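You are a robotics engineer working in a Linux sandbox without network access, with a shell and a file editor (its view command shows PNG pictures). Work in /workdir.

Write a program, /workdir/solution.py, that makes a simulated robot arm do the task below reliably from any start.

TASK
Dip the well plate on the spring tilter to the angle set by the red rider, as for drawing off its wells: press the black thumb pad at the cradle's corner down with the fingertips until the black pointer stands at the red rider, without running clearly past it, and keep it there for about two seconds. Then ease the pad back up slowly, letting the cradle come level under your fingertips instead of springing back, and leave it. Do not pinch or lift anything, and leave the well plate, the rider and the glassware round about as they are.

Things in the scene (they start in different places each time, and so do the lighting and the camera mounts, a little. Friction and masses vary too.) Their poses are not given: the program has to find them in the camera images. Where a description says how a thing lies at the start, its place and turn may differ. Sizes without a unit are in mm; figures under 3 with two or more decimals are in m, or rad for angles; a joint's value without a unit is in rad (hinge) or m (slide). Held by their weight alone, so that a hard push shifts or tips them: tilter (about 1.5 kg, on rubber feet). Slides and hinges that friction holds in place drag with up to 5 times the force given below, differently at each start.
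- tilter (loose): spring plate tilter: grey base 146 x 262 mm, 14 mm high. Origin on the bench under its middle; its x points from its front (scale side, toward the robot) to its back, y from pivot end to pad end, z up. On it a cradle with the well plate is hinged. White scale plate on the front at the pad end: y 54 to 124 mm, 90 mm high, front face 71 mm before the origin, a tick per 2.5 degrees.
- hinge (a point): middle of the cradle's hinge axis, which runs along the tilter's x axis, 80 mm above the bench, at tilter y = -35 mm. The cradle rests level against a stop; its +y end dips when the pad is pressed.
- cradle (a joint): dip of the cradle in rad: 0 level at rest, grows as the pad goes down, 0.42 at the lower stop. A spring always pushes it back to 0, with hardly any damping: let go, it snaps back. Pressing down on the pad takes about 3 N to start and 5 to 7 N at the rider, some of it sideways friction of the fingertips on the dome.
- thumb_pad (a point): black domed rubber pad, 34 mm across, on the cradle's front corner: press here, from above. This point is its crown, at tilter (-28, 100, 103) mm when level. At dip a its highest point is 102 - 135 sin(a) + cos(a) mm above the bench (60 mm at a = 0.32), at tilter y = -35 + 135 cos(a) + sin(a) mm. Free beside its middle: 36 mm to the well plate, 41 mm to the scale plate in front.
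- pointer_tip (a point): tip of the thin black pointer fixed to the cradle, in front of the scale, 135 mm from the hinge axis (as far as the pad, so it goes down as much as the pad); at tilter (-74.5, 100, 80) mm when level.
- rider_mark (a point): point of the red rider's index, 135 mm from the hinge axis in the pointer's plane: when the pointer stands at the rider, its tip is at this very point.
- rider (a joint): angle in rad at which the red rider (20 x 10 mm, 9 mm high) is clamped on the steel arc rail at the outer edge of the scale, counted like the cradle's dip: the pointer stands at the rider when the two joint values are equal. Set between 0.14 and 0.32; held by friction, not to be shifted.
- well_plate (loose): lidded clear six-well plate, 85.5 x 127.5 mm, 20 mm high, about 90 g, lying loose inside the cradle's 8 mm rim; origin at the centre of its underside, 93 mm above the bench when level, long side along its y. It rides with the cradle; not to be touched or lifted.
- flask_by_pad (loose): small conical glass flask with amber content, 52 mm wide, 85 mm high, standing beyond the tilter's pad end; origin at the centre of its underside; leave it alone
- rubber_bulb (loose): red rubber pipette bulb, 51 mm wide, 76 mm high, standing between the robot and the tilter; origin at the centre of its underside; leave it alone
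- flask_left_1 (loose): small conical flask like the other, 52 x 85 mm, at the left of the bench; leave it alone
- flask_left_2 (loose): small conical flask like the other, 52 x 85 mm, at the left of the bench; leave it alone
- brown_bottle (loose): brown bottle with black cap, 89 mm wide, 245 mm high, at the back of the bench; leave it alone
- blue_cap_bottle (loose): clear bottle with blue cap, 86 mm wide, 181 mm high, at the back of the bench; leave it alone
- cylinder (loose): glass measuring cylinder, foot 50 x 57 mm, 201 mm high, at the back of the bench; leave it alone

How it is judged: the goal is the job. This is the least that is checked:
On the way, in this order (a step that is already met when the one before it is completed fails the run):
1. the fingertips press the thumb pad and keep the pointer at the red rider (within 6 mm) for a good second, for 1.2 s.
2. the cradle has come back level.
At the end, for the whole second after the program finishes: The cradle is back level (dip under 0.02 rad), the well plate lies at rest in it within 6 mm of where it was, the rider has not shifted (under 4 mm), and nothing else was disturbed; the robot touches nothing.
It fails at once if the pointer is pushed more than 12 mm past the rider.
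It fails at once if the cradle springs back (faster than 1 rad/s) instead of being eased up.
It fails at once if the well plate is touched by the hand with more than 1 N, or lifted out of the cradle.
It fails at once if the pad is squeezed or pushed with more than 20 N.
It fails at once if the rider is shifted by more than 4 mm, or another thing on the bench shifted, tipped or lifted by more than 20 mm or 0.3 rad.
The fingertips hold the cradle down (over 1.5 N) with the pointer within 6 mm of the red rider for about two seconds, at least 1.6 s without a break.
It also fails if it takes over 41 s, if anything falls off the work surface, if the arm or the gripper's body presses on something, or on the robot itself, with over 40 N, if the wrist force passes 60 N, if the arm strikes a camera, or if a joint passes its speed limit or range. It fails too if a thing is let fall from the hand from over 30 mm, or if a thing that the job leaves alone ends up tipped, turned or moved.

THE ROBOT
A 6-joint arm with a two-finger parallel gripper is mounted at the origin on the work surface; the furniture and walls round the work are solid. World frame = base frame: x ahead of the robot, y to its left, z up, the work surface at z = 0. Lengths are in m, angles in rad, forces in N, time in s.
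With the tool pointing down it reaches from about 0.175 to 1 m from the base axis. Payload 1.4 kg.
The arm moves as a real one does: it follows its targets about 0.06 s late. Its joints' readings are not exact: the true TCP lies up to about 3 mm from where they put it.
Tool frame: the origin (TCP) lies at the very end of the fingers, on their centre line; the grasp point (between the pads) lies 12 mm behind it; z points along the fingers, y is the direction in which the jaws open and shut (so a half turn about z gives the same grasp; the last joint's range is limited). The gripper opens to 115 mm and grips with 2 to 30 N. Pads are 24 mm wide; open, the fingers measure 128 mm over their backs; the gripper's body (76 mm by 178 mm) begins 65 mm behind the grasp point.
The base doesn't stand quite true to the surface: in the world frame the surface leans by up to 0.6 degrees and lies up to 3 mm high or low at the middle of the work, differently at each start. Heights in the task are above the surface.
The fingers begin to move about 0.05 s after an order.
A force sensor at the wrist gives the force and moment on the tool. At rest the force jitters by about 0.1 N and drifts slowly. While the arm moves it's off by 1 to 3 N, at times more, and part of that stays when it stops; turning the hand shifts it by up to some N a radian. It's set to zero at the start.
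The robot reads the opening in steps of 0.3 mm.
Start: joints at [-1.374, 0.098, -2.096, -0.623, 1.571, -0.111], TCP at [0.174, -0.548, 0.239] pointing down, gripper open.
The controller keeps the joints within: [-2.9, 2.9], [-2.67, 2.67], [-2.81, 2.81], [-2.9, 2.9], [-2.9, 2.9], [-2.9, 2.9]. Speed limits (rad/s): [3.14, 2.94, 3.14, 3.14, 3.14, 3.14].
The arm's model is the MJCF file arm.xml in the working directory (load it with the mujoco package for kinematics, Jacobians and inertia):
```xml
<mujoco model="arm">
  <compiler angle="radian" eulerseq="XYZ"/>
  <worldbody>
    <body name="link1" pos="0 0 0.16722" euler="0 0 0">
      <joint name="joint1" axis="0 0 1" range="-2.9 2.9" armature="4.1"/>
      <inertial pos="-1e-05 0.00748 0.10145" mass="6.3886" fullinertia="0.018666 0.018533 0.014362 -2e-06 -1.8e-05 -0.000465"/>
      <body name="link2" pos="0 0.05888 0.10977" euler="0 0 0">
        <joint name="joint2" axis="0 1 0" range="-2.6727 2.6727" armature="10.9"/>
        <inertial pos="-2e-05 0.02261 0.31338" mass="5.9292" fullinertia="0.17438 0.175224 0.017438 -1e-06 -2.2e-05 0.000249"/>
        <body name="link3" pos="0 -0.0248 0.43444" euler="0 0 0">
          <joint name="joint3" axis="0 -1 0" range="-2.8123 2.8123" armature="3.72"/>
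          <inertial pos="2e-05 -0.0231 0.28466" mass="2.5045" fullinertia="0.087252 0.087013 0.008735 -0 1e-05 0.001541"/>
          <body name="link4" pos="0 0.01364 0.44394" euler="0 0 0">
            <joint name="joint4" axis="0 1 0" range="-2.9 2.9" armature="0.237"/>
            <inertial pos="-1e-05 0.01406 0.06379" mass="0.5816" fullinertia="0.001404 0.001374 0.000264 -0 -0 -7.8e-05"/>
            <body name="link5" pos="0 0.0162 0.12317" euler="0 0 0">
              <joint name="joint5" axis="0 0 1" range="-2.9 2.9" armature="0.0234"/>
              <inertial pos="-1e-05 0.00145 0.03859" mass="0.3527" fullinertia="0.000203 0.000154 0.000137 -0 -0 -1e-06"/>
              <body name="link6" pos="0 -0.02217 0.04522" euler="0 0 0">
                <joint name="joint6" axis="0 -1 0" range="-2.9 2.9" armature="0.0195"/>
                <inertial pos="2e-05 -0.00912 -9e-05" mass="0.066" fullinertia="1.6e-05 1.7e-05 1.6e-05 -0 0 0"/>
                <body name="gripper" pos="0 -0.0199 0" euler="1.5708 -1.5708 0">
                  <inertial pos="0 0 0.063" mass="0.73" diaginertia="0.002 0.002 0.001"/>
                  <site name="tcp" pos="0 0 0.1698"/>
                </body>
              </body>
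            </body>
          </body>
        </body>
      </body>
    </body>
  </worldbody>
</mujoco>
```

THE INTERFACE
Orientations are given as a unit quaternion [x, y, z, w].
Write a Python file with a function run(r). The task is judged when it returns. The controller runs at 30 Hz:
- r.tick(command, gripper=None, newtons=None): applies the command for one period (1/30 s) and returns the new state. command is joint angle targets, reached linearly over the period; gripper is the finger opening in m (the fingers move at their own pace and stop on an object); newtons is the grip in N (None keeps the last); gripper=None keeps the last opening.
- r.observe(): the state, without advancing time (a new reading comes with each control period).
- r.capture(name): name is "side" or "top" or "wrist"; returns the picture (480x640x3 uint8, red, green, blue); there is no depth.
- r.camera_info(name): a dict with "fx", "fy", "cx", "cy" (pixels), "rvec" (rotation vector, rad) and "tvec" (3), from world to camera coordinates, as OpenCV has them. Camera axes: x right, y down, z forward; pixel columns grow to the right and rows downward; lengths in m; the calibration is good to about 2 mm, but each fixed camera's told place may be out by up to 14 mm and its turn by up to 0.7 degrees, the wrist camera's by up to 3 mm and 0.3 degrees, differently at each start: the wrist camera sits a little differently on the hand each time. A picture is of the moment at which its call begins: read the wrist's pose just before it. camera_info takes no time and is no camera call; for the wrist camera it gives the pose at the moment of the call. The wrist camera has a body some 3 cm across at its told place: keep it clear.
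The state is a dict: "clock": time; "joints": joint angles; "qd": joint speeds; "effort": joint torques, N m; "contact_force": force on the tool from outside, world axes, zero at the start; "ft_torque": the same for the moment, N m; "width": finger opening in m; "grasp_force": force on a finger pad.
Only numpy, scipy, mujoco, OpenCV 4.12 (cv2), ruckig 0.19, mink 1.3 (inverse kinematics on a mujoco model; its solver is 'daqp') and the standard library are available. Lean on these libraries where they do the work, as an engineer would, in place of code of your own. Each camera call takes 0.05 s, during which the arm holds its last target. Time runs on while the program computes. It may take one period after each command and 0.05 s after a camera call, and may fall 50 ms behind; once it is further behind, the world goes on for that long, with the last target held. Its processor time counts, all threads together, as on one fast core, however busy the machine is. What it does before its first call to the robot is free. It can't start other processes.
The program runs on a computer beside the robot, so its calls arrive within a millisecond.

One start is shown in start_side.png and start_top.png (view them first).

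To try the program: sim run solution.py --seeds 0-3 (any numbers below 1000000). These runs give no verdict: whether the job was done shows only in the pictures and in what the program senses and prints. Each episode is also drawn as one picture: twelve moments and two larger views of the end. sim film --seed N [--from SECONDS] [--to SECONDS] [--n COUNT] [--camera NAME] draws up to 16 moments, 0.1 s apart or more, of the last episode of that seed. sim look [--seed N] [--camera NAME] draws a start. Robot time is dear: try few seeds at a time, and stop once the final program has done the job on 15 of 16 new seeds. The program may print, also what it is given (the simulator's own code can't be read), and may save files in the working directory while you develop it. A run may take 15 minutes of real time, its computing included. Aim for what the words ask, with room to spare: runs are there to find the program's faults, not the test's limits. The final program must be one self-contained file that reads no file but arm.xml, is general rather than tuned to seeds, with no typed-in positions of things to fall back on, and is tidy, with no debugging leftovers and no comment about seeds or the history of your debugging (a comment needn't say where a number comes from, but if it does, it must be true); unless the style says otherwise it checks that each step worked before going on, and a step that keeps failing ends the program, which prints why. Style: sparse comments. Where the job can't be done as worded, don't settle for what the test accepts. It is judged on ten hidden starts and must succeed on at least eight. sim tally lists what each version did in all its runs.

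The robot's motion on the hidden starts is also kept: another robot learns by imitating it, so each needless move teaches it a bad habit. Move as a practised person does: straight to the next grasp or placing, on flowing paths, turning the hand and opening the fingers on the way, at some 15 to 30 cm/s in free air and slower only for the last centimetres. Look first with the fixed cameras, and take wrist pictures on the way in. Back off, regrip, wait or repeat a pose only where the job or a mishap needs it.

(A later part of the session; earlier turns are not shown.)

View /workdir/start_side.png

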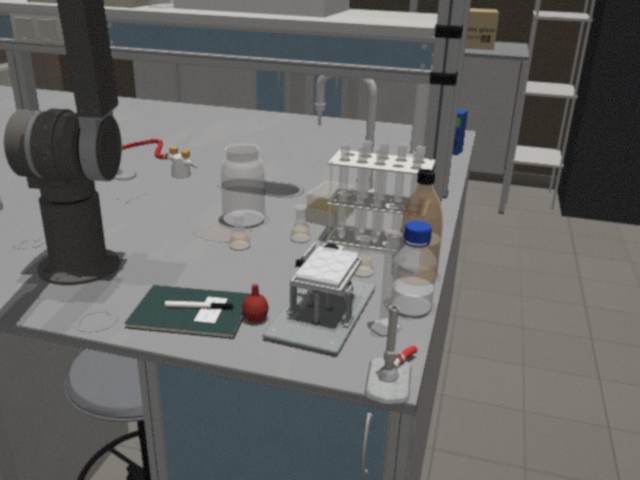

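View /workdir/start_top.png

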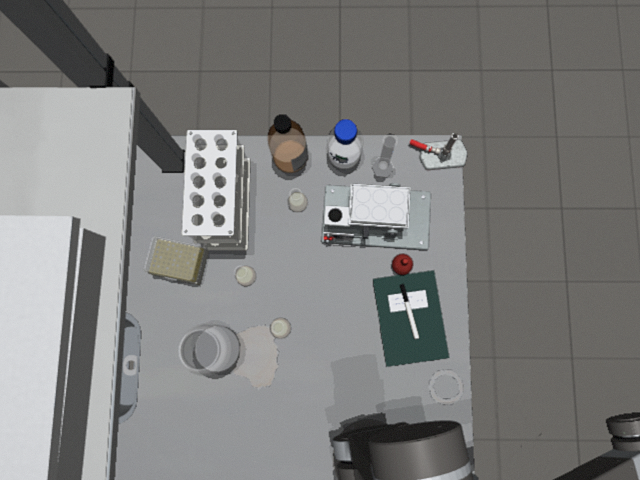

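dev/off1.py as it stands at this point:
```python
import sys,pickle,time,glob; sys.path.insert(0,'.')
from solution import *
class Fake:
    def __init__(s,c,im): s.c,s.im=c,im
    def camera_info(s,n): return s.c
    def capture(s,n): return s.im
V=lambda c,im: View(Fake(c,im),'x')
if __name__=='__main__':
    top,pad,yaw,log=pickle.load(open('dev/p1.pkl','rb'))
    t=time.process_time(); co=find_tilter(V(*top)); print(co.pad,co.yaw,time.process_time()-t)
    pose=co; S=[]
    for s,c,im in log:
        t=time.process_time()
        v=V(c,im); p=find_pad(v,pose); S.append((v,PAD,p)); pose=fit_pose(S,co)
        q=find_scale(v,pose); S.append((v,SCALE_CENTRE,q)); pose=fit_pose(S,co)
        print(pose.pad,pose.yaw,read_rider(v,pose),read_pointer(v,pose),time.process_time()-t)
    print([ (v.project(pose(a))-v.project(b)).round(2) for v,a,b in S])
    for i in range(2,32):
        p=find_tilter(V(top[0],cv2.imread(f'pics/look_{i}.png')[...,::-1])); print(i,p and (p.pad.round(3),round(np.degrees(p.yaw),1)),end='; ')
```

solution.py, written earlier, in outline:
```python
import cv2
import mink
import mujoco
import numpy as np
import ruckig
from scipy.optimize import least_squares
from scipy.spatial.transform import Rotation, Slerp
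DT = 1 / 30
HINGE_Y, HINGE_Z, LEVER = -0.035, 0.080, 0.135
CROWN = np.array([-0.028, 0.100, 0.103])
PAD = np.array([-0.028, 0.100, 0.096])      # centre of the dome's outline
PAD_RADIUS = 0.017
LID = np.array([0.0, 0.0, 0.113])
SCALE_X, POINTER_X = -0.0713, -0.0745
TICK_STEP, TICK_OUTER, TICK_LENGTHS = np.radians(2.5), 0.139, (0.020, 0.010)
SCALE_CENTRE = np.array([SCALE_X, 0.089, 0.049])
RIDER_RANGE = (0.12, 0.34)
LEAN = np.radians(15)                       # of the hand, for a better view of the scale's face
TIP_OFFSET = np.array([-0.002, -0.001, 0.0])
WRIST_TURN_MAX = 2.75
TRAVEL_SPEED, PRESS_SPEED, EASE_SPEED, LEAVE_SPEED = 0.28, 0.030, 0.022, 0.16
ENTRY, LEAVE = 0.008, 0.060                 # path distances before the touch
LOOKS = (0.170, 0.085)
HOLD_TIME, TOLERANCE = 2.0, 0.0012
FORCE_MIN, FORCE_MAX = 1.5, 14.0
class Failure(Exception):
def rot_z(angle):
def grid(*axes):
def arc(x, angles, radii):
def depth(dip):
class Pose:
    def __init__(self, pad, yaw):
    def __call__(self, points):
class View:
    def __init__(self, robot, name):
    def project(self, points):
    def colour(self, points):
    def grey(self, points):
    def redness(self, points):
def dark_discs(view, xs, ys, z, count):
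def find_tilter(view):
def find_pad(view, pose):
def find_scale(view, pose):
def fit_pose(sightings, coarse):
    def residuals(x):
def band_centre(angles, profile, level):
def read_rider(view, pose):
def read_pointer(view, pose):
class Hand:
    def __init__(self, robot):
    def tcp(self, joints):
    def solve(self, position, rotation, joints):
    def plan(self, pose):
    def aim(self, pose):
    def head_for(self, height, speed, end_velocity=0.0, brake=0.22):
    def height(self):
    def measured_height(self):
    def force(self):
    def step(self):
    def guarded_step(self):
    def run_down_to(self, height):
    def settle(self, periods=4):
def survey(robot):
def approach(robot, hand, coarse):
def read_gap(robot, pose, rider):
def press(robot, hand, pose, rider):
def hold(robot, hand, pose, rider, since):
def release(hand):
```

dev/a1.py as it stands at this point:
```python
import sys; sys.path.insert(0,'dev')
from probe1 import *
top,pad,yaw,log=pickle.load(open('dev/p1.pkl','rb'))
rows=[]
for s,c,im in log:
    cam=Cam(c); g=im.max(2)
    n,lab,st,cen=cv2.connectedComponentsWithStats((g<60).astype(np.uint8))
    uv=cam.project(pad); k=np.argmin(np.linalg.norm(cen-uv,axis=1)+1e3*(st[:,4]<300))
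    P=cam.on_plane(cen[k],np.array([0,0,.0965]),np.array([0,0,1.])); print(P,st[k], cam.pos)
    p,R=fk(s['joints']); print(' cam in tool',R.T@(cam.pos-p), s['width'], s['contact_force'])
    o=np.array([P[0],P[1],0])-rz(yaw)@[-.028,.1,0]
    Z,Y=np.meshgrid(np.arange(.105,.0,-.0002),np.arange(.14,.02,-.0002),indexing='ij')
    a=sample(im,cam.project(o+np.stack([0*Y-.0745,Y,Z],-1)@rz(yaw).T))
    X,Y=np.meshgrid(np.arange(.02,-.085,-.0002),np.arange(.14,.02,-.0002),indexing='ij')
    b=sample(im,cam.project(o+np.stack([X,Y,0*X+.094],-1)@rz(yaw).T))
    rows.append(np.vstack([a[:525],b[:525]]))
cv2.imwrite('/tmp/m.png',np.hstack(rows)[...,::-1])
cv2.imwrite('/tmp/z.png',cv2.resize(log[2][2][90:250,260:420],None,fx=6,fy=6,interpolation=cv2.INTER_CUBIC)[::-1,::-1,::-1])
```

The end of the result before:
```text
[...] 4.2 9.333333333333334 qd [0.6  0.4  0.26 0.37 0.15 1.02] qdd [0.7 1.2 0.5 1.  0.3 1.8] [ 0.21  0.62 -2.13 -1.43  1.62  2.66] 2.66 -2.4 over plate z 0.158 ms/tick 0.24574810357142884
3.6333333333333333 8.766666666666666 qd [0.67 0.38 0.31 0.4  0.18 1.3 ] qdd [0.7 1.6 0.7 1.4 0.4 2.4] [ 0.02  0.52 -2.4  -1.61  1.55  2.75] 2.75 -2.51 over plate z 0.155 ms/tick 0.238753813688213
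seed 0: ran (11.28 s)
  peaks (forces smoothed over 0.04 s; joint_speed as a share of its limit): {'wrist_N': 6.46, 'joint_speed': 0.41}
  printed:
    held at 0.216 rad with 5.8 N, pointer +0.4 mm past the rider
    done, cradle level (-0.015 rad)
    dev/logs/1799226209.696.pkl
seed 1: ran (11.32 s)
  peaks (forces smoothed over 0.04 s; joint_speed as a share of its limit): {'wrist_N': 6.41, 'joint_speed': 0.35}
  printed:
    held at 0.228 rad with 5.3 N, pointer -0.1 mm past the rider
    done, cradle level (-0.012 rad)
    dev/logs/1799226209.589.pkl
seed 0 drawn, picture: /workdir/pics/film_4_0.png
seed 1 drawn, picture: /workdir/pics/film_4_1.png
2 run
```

```bash
cd /workdir; cat > dev/ana.py <<'E'
import sys; sys.path.insert(0,'dev')
from off1 import *
import solution as S_
def load(f):
    ticks,pics=pickle.load(open(f,'rb')); return ticks,pics
class F:
    def observe(s): return dict(joints=np.zeros(6))
H=Hand(F())
def replay(pics,verbose=True):
    co=find_tilter(V(*pics[0][1:3])); pose=co; S=[]
    W=[p for p in pics if p[0]=='wrist']
    for n,c,im,st in W[:2]:
        v=V(c,im); p=find_pad(v,pose)
        if p is not None: S.append((v,PAD,p)); pose=fit_pose(S,co)
        q=find_scale(v,pose)
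        if q is not None: S.append((v,SCALE_CENTRE,q)); pose=fit_pose(S,co)
        if verbose: print('  ',p is not None,q is not None,pose.pad.round(4),round(pose.yaw,3))
    if verbose: print('   coarse',co.pad,round(co.yaw,3),'res',[(v.project(pose(a))-v.project(b)).round(2).tolist() for v,a,b in S])
    return pose,W
if __name__=='__main__':
    rows=[];raw=[]
    for f in sys.argv[1:]:
        print(f); ticks,pics=load(f); pose,W=replay(pics)
        row=[]
        for n,c,im,st in W:
            v=V(c,im); print('  ',round(st['clock'],2),read_rider(v,pose),read_pointer(v,pose),((H.tcp(st['joints'])[0]-pose(CROWN))@pose.rot*1e3).round(1),st['contact_force'].round(1))
            P=grid([POINTER_X],np.arange(.13,.05,-.00025),np.arange(.1,.015,-.00025))[0].transpose(1,0,2)
            row.append(v.colour(pose(P)).astype(np.uint8))
        rows.append(np.hstack((row+[row[0]*0]*6)[:6])); raw.append(np.hstack([W[i][2] for i in (0,1,3)]))
    cv2.imwrite('/tmp/m.png',np.vstack(rows)[...,::-1]); cv2.imwrite('/tmp/raw.png',np.vstack(raw)[...,::-1])
E
python dev/ana.py dev/logs/1799226209.696.pkl dev/logs/1799226209.589.pkl
python - <<'E'
import sys; sys.path.insert(0,'dev')
from ana import *
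ticks,pics=load('dev/logs/1799226209.696.pkl'); pose,W=replay(pics,False)
pp=None
for k,(q,st) in enumerate(ticks):
    p=(H.tcp(st['joints'])[0]-pose(CROWN))@pose.rot*1e3; c=(H.tcp(q)[0]-pose(CROWN))@pose.rot*1e3
    if pp is not None and (70<k<135 or k%5==0): print(round(st['clock'],2),c.round(1),p.round(1),round(np.linalg.norm(p-pp)/(st['clock']-tt)),st['contact_force'].round(1),round(st['width']*1e3,1))
    pp=p;tt=st['clock']
E
```

View /tmp/m.png

View /tmp/raw.png

View /workdir/pics/film_4_0.png

```text
dev/logs/1799226209.696.pkl
   True True [0.5281 0.0718 0.0954] -0.085
   True True [0.5273 0.0707 0.0971] -0.079
   coarse [0.534 0.066 0.096] -0.096 res [[-0.23, 0.39], [-0.34, -0.2], [0.07, 0.0], [0.42, -0.21]]
   2.55 0.21600000000000014 -0.005499999999999949 [ -32.9 -139.6   94.7] [ 1.2 -1.9  0.4]
   3.0 0.21600000000000014 -0.014499999999999957 [-14.6 -48.1  65.9] [ 0.4 -3.7  1.1]
   4.78 0.22500000000000014 0.1510000000000002 [ -1.8  -0.5 -20.8] [1.5 2.4 4.6]
   5.37 0.22600000000000015 0.22950000000000026 [ -1.9  -1.1 -31.1] [1.8 0.5 5.8]
   7.18 0.22500000000000014 0.22800000000000026 [ -1.9  -1.1 -31. ] [0.6 0.7 5.7]
   9.83 0.21900000000000014 -0.015499999999999958 [ -7.8 -25.1  52.5] [ 1.5 -2.2  0.8]
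dev/logs/1799226209.589.pkl
   True True [0.4641 0.0857 0.0939] 0.342
   True True [0.4632 0.0845 0.0954] 0.349
   coarse [0.45  0.1   0.096] 0.34 res [[-0.16, 0.19], [-0.43, -0.43], [0.09, 0.25], [0.41, -0.08]]
   2.55 0.22550000000000014 -0.012999999999999956 [-80.5 -97.8  95. ] [-1.7  0.6 -1.3]
   2.97 0.22800000000000015 -0.012999999999999956 [-31.9 -39.4  65.6] [-2.6  0.1 -0.2]
   4.82 0.23050000000000015 0.1665000000000002 [ -1.9  -0.7 -22.3] [-3.7  4.   4. ]
   5.37 0.23100000000000015 0.23400000000000026 [ -1.9  -1.1 -31.2] [-4.5  2.3  5. ]
   7.18 0.23100000000000015 0.23050000000000026 [ -2.   -1.  -30.7] [-4.3  2.1  4.7]
   9.87 0.22750000000000015 -0.011999999999999955 [-14.5 -23.   52.2] [-1.5 -0.3 -0.1]
0.25 [-300.  -641.7  133.3] [-302.4 -643.2  133.2] 22 [-0.3 -0.2 -0.1] 97.9
0.42 [-286.6 -631.8  132.5] [-292.6 -636.5  132.8] 105 [-1.5 -0.3  0. ] 71.8
0.58 [-263.9 -611.5  131.3] [-272.5 -619.9  131.6] 190 [-2.5 -0.1 -1.2] 45.3
0.75 [-235.  -579.6  129.9] [-244.9 -591.3  129.9] 268 [-2.2 -1.9  1.3] 18.8
0.92 [-207.1 -542.2  128.6] [-216.  -554.5  128.7] 282 [ 0.2 -1.2 -1.9] 0.9
1.08 [-182.  -502.9  127.3] [-190.1 -515.6  127.6] 280 [0.6 1.2 0.9] 0.3
1.25 [-159.2 -462.2  125.8] [-166.7 -475.3  126.3] 280 [ 0.5 -0.5  0.2] 0.3
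1.42 [-138.2 -420.6  124.1] [-145.2 -434.   124.8] 279 [ 0.5 -0.9 -1.4] 0.3
1.58 [-118.7 -378.2  121.9] [-125.3 -391.9  122.8] 280 [1.1 0.1 1. ] 0.3
1.75 [-100.5 -335.3  119.2] [-106.6 -349.1  120.4] 281 [ 1.4 -0.1 -0.2] 0.3
1.92 [ -83.5 -292.   115.7] [ -89.3 -305.9  117.4] 278 [ 2.8 -1.6  1. ] 0.3
2.08 [ -67.5 -248.4  111.4] [ -72.8 -262.5  114.3] 280 [ 1.1 -1.9  0.5] 0.3
2.25 [ -52.5 -204.6  105.7] [ -57.5 -218.7  109.1] 281 [ 2.2 -1.8  1.7] 0.3
2.42 [ -38.3 -160.7   98.4] [ -43.4 -174.6  102. ] 281 [ 1.8 -1.5  0.4] 0.3
2.45 [ -35.6 -152.    96.7] [ -40.8 -165.8  100.2] 281 [ 1.1 -0.6 -0.1] 0.3
2.48 [ -32.9 -143.2   94.9] [ -38.2 -157.    98.4] 281 [ 0.6 -2.3  0.1] 0.3
2.52 [ -30.3 -134.6   93. ] [ -35.5 -148.3   96.6] 279 [ 0.3 -2.5 -0. ] 0.3
2.55 [ -27.8 -126.2   91. ] [ -32.9 -139.6   94.7] 279 [ 1.2 -1.9  0.4] 0.3
2.63 [ -25.4 -118.    88.9] [ -28.3 -123.7   89.8] 207 [ 1.4 -2.1 -0. ] 0.3
2.67 [ -23.2 -109.9   86.6] [ -27.3 -120.1   88.6] 119 [ 0.9 -3.4 -0.2] 0.3
2.7 [ -21.3 -101.9   84.2] [ -25.5 -114.5   87.8] 179 [ 1.  -2.  -0.5] 0.3
2.73 [-19.9 -93.9  81.8] [ -23.3 -107.3   86.8] 226 [ 2.4 -1.4 -0.9] 0.3
2.77 [-18.8 -85.9  79.4] [-21.2 -99.5  85.1] 248 [ 3.1 -0.1 -0.6] 0.3
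2.8 [-17.9 -78.2  77. ] [-19.6 -91.4  82.7] 259 [ 2.9 -2.  -0.8] 0.3
2.83 [-17.1 -70.7  74.5] [-18.6 -83.3  79.9] 259 [ 2.1 -0.8  0.6] 0.3
2.87 [-16.3 -63.6  71.9] [-17.8 -75.4  77. ] 253 [ 1.7 -2.7  0.9] 0.3
2.9 [-15.3 -56.9  69.3] [-17.1 -67.8  74.1] 244 [ 2.2 -2.6  1. ] 0.3
2.93 [-14.1 -50.9  66.5] [-16.5 -60.7  71.3] 230 [ 1.7 -0.9  0.6] 0.3
2.97 [-12.7 -45.3  63.8] [-15.7 -54.1  68.6] 215 [ 1.8 -1.1  1.5] 0.3
3.0 [-11.4 -40.1  60.9] [-14.6 -48.1  65.9] 201 [ 0.4 -3.7  1.1] 0.3
3.08 [-10.1 -35.2  58. ] [-12.3 -38.3  59.4] 143 [ 2.3 -1.   0.3] 0.3
3.12 [ -9.1 -30.7  55.1] [-11.6 -36.4  57.9] 76 [ 1.8 -2.8 -0.3] 0.3
3.15 [ -8.2 -26.8  52.3] [-10.3 -33.4  56.8] 103 [ 1.7 -2.5  0.2] 0.3
3.18 [ -7.4 -23.2  49.6] [ -9.  -29.7  55.3] 126 [ 1.3 -2.6  0.4] 0.3
3.22 [ -6.6 -19.8  46.9] [ -7.9 -25.9  53.1] 135 [ 1.1 -3.   1.6] 0.3
3.25 [ -5.8 -16.7  44. ] [ -6.9 -22.3  50.4] 138 [ 1.7 -2.2  1.2] 0.3
3.28 [ -5.1 -13.8  40.9] [ -6.1 -19.   47.4] 137 [ 1.9 -2.2  0.5] 0.3
3.32 [ -4.5 -11.3  37.7] [ -5.4 -15.9  44.3] 133 [ 2.4 -3.5  0.3] 0.3
3.35 [-3.9 -9.1 34.5] [ -4.7 -13.1  41.1] 129 [ 1.1 -3.   0.9] 0.3
3.38 [-3.5 -7.2 31.4] [ -4.1 -10.6  37.8] 126 [ 1.2 -2.  -0.2] 0.3
3.42 [-3.1 -5.6 28.4] [-3.6 -8.5 34.4] 119 [ 0.3 -2.   1.1] 0.3
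3.45 [-2.8 -4.4 25.5] [-3.3 -6.7 31.1] 115 [ 1.1 -1.8  1.2] 0.3
3.48 [-2.6 -3.4 22.8] [-3.  -5.3 27.9] 106 [ 1.5 -0.8  0.1] 0.3
3.52 [-2.4 -2.6 20.3] [-2.8 -4.1 24.8] 98 [ 1.9 -1.2 -0.4] 0.3
3.55 [-2.3 -2.  17.9] [-2.7 -3.3 21.9] 91 [ 1.9 -2.5 -0.4] 0.3
3.58 [-2.2 -1.6 15.8] [-2.5 -2.6 19.3] 82 [ 1.4 -2.1  0.3] 0.3
3.62 [-2.1 -1.4 13.8] [-2.5 -2.1 16.9] 74 [ 1.1 -2.1 -0.6] 0.3
3.65 [-2.  -1.2 12.2] [-2.4 -1.8 14.7] 67 [ 1.  -2.  -0.2] 0.3
3.68 [-2.  -1.1 10.7] [-2.4 -1.6 12.7] 58 [ 1.5 -1.9  0.5] 0.3
3.72 [-2.  -1.   9.5] [-2.4 -1.5 11.1] 50 [ 1.2 -2.   0.1] 0.3
3.75 [-2.  -1.   8.4] [-2.3 -1.4  9.7] 41 [ 1.5 -1.8 -0.2] 0.3
3.78 [-2.  -1.   7.5] [-2.3 -1.4  8.6] 33 [ 1.5 -2.5  0.6] 0.3
3.82 [-2.  -1.   6.5] [-2.2 -1.4  7.7] 26 [ 2.1 -1.9  0.4] 0.3
3.85 [-2.  -1.   5.5] [-2.1 -1.4  7.1] 21 [ 1.7 -2.1  0.6] 0.3
3.88 [-2.  -1.   4.5] [-1.9 -1.3  6.4] 20 [ 1.7 -2.2  0.5] 0.3
3.92 [-2.  -1.   3.5] [-1.8 -1.3  5.7] 21 [ 1.6 -1.9 -0.1] 0.3
3.95 [-2.  -1.   2.5] [-1.7 -1.2  4.9] 24 [ 1.4 -1.6  0.3] 0.3
3.98 [-2.  -1.   1.5] [-1.7 -1.2  4. ] 28 [ 1.1 -1.9  0.9] 0.3
4.02 [-2.  -1.   0.5] [-1.6 -1.2  3. ] 30 [ 0.9 -1.3  0.8] 0.3
4.05 [-2.  -1.  -0.5] [-1.7 -1.1  1.9] 32 [ 1.2 -1.9  2.3] 0.3
4.08 [-2.  -1.  -1.5] [-1.5 -1.1  1. ] 28 [ 0.3 -1.5  3.4] 0.3
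4.12 [-2.  -1.  -2.5] [-1.5 -0.9  0. ] 31 [ 0.3 -1.1  3.6] 0.3
4.15 [-2.  -1.  -3.5] [-1.5 -0.8 -1.1] 33 [ 0.4 -0.4  3.4] 0.3
4.18 [-2.  -1.  -4.5] [-1.5 -0.7 -2.2] 32 [ 0.9 -0.4  3.5] 0.3
4.22 [-2.  -1.  -5.5] [-1.5 -0.6 -3.2] 32 [1.1 0.3 4.3] 0.3
4.25 [-2.  -1.  -6.5] [-1.5 -0.5 -4.3] 32 [1.  0.7 4.3] 0.3
4.28 [-2.  -1.  -7.5] [-1.6 -0.4 -5.3] 32 [1.1 1.4 3.8] 0.3
4.32 [-2.  -1.  -8.5] [-1.6 -0.4 -6.4] 31 [1.2 2.  3.9] 0.3
4.35 [-2.  -1.  -9.5] [-1.6 -0.3 -7.4] 31 [1.2 1.7 3.7] 0.3
4.38 [ -2.   -1.  -10.5] [-1.6 -0.3 -8.4] 31 [0.6 2.8 4. ] 0.3
4.42 [ -2.   -1.  -11.5] [-1.6 -0.3 -9.5] 31 [0.8 3.2 4.2] 0.3
4.45 [ -2.   -1.  -12.5] [ -1.6  -0.2 -10.5] 31 [1.7 3.3 3.8] 0.3
4.48 [ -2.   -1.  -13.5] [ -1.6  -0.3 -11.5] 31 [1.4 3.2 4.1] 0.3
4.52 [ -2.   -1.  -14.5] [ -1.7  -0.3 -12.6] 31 [1.6 2.9 4.1] 0.3
4.55 [ -2.   -1.  -15.5] [ -1.7  -0.3 -13.6] 31 [2.2 3.5 4.3] 0.3
4.58 [ -2.   -1.  -16.5] [ -1.7  -0.3 -14.7] 32 [2.  2.8 4.4] 0.3
4.62 [ -2.   -1.  -17.5] [ -1.7  -0.4 -15.7] 30 [1.6 2.6 4.5] 0.3
4.65 [ -2.   -1.  -18.5] [ -1.8  -0.4 -16.7] 31 [2.  2.9 4.4] 0.3
4.68 [ -2.   -1.  -19.5] [ -1.8  -0.4 -17.7] 30 [1.2 2.  5.2] 0.3
4.9 [ -2.   -1.  -24.5] [ -2.   -0.8 -23.5] 13 [2.4 1.3 4.9] 0.3
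5.07 [ -2.   -1.  -29.4] [ -1.9  -0.9 -27.5] 32 [1.7 0.2 4.7] 0.3
5.23 [ -2.   -1.  -30.6] [ -2.   -1.1 -31.3] 8 [2.5 0.2 5.7] 0.3
5.45 [ -2.   -1.  -30.6] [ -1.9  -1.1 -31. ] 2 [0.9 0.6 5.8] 0.3
5.62 [ -2.   -1.  -30.6] [ -1.9  -1.1 -31. ] 1 [0.8 0.6 5.9] 0.3
5.78 [ -2.   -1.  -30.6] [ -1.9  -1.1 -31. ] 0 [0.9 0.5 5.6] 0.3
5.95 [ -2.   -1.  -30.6] [ -1.9  -1.1 -31. ] 1 [1.  0.5 5.6] 0.3
6.12 [ -2.   -1.  -30.6] [ -1.9  -1.1 -31. ] 1 [0.9 0.5 5.6] 0.3
6.28 [ -2.   -1.  -30.6] [ -1.9  -1.1 -31. ] 0 [0.5 0.6 5.4] 0.3
6.45 [ -2.   -1.  -30.6] [ -1.9  -1.1 -31. ] 1 [0.8 0.6 5.6] 0.3
6.62 [ -2.   -1.  -30.6] [ -1.9  -1.1 -31. ] 1 [0.9 0.8 5.7] 0.3
6.78 [ -2.   -1.  -30.6] [ -1.9  -1.1 -31. ] 1 [0.8 0.7 5.8] 0.3
6.95 [ -2.   -1.  -30.6] [ -1.9  -1.1 -31. ] 1 [0.8 0.7 5.8] 0.3
7.12 [ -2.   -1.  -30.6] [ -1.9  -1.1 -31. ] 0 [1.  0.5 5.6] 0.3
7.33 [ -2.   -1.  -30.1] [ -1.9  -1.1 -30.9] 1 [0.6 0.7 5.4] 0.3
7.5 [ -2.   -1.  -26.6] [ -1.9  -1.  -28.4] 26 [0.8 1.1 5.3] 0.3
7.67 [ -2.  -1. -23.] [ -1.9  -0.9 -23.7] 25 [0.5 2.  4.1] 0.3
7.83 [ -2.   -1.  -19.3] [ -1.9  -0.9 -20.2] 21 [1.2 1.8 4.7] 0.3
8.0 [ -2.   -1.  -15.6] [ -1.9  -1.  -16.7] 21 [1.2 1.  4.3] 0.3
8.17 [ -2.  -1. -12.] [ -1.9  -1.1 -13. ] 22 [1.4 0.2 4.2] 0.3
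8.33 [-2.  -1.  -8.3] [-1.9 -1.3 -9.4] 21 [ 2.1 -1.8  4.1] 0.3
8.5 [-2.  -1.  -4.6] [-2.  -1.5 -5.8] 22 [ 2.3 -2.2  3.4] 0.3
8.67 [-2. -1. -1.] [-2.1 -1.6 -2.3] 21 [ 1.7 -4.2  2.5] 0.3
8.83 [-2.  -1.   2.7] [-2.3 -1.6  1.3] 21 [ 1.  -3.6  2.2] 0.3
9.0 [-2.  -1.   6.4] [-2.6 -1.2  4.5] 24 [ 1.2 -2.4  0.7] 0.3
9.17 [-2.  -1.1 11.2] [-2.5 -1.2  8.5] 26 [ 1.6 -2.1  0.1] 0.3
9.33 [-2.8 -4.2 25.2] [-3.1 -2.1 17.8] 90 [ 2.1 -1.8 -0.6] 0.3
9.5 [ -5.3 -14.7  42. ] [-4.2 -9.9 37.7] 139 [ 0.8 -1.7  0.8] 0.3
9.67 [ -7.5 -23.6  50.5] [ -6.6 -21.3  51.5] 77 [ 1.4 -2.9  1.5] 0.3
9.83 [ -7.9 -24.9  51.6] [ -7.8 -25.1  52.5] 9 [ 1.5 -2.2  0.8] 0.3
```

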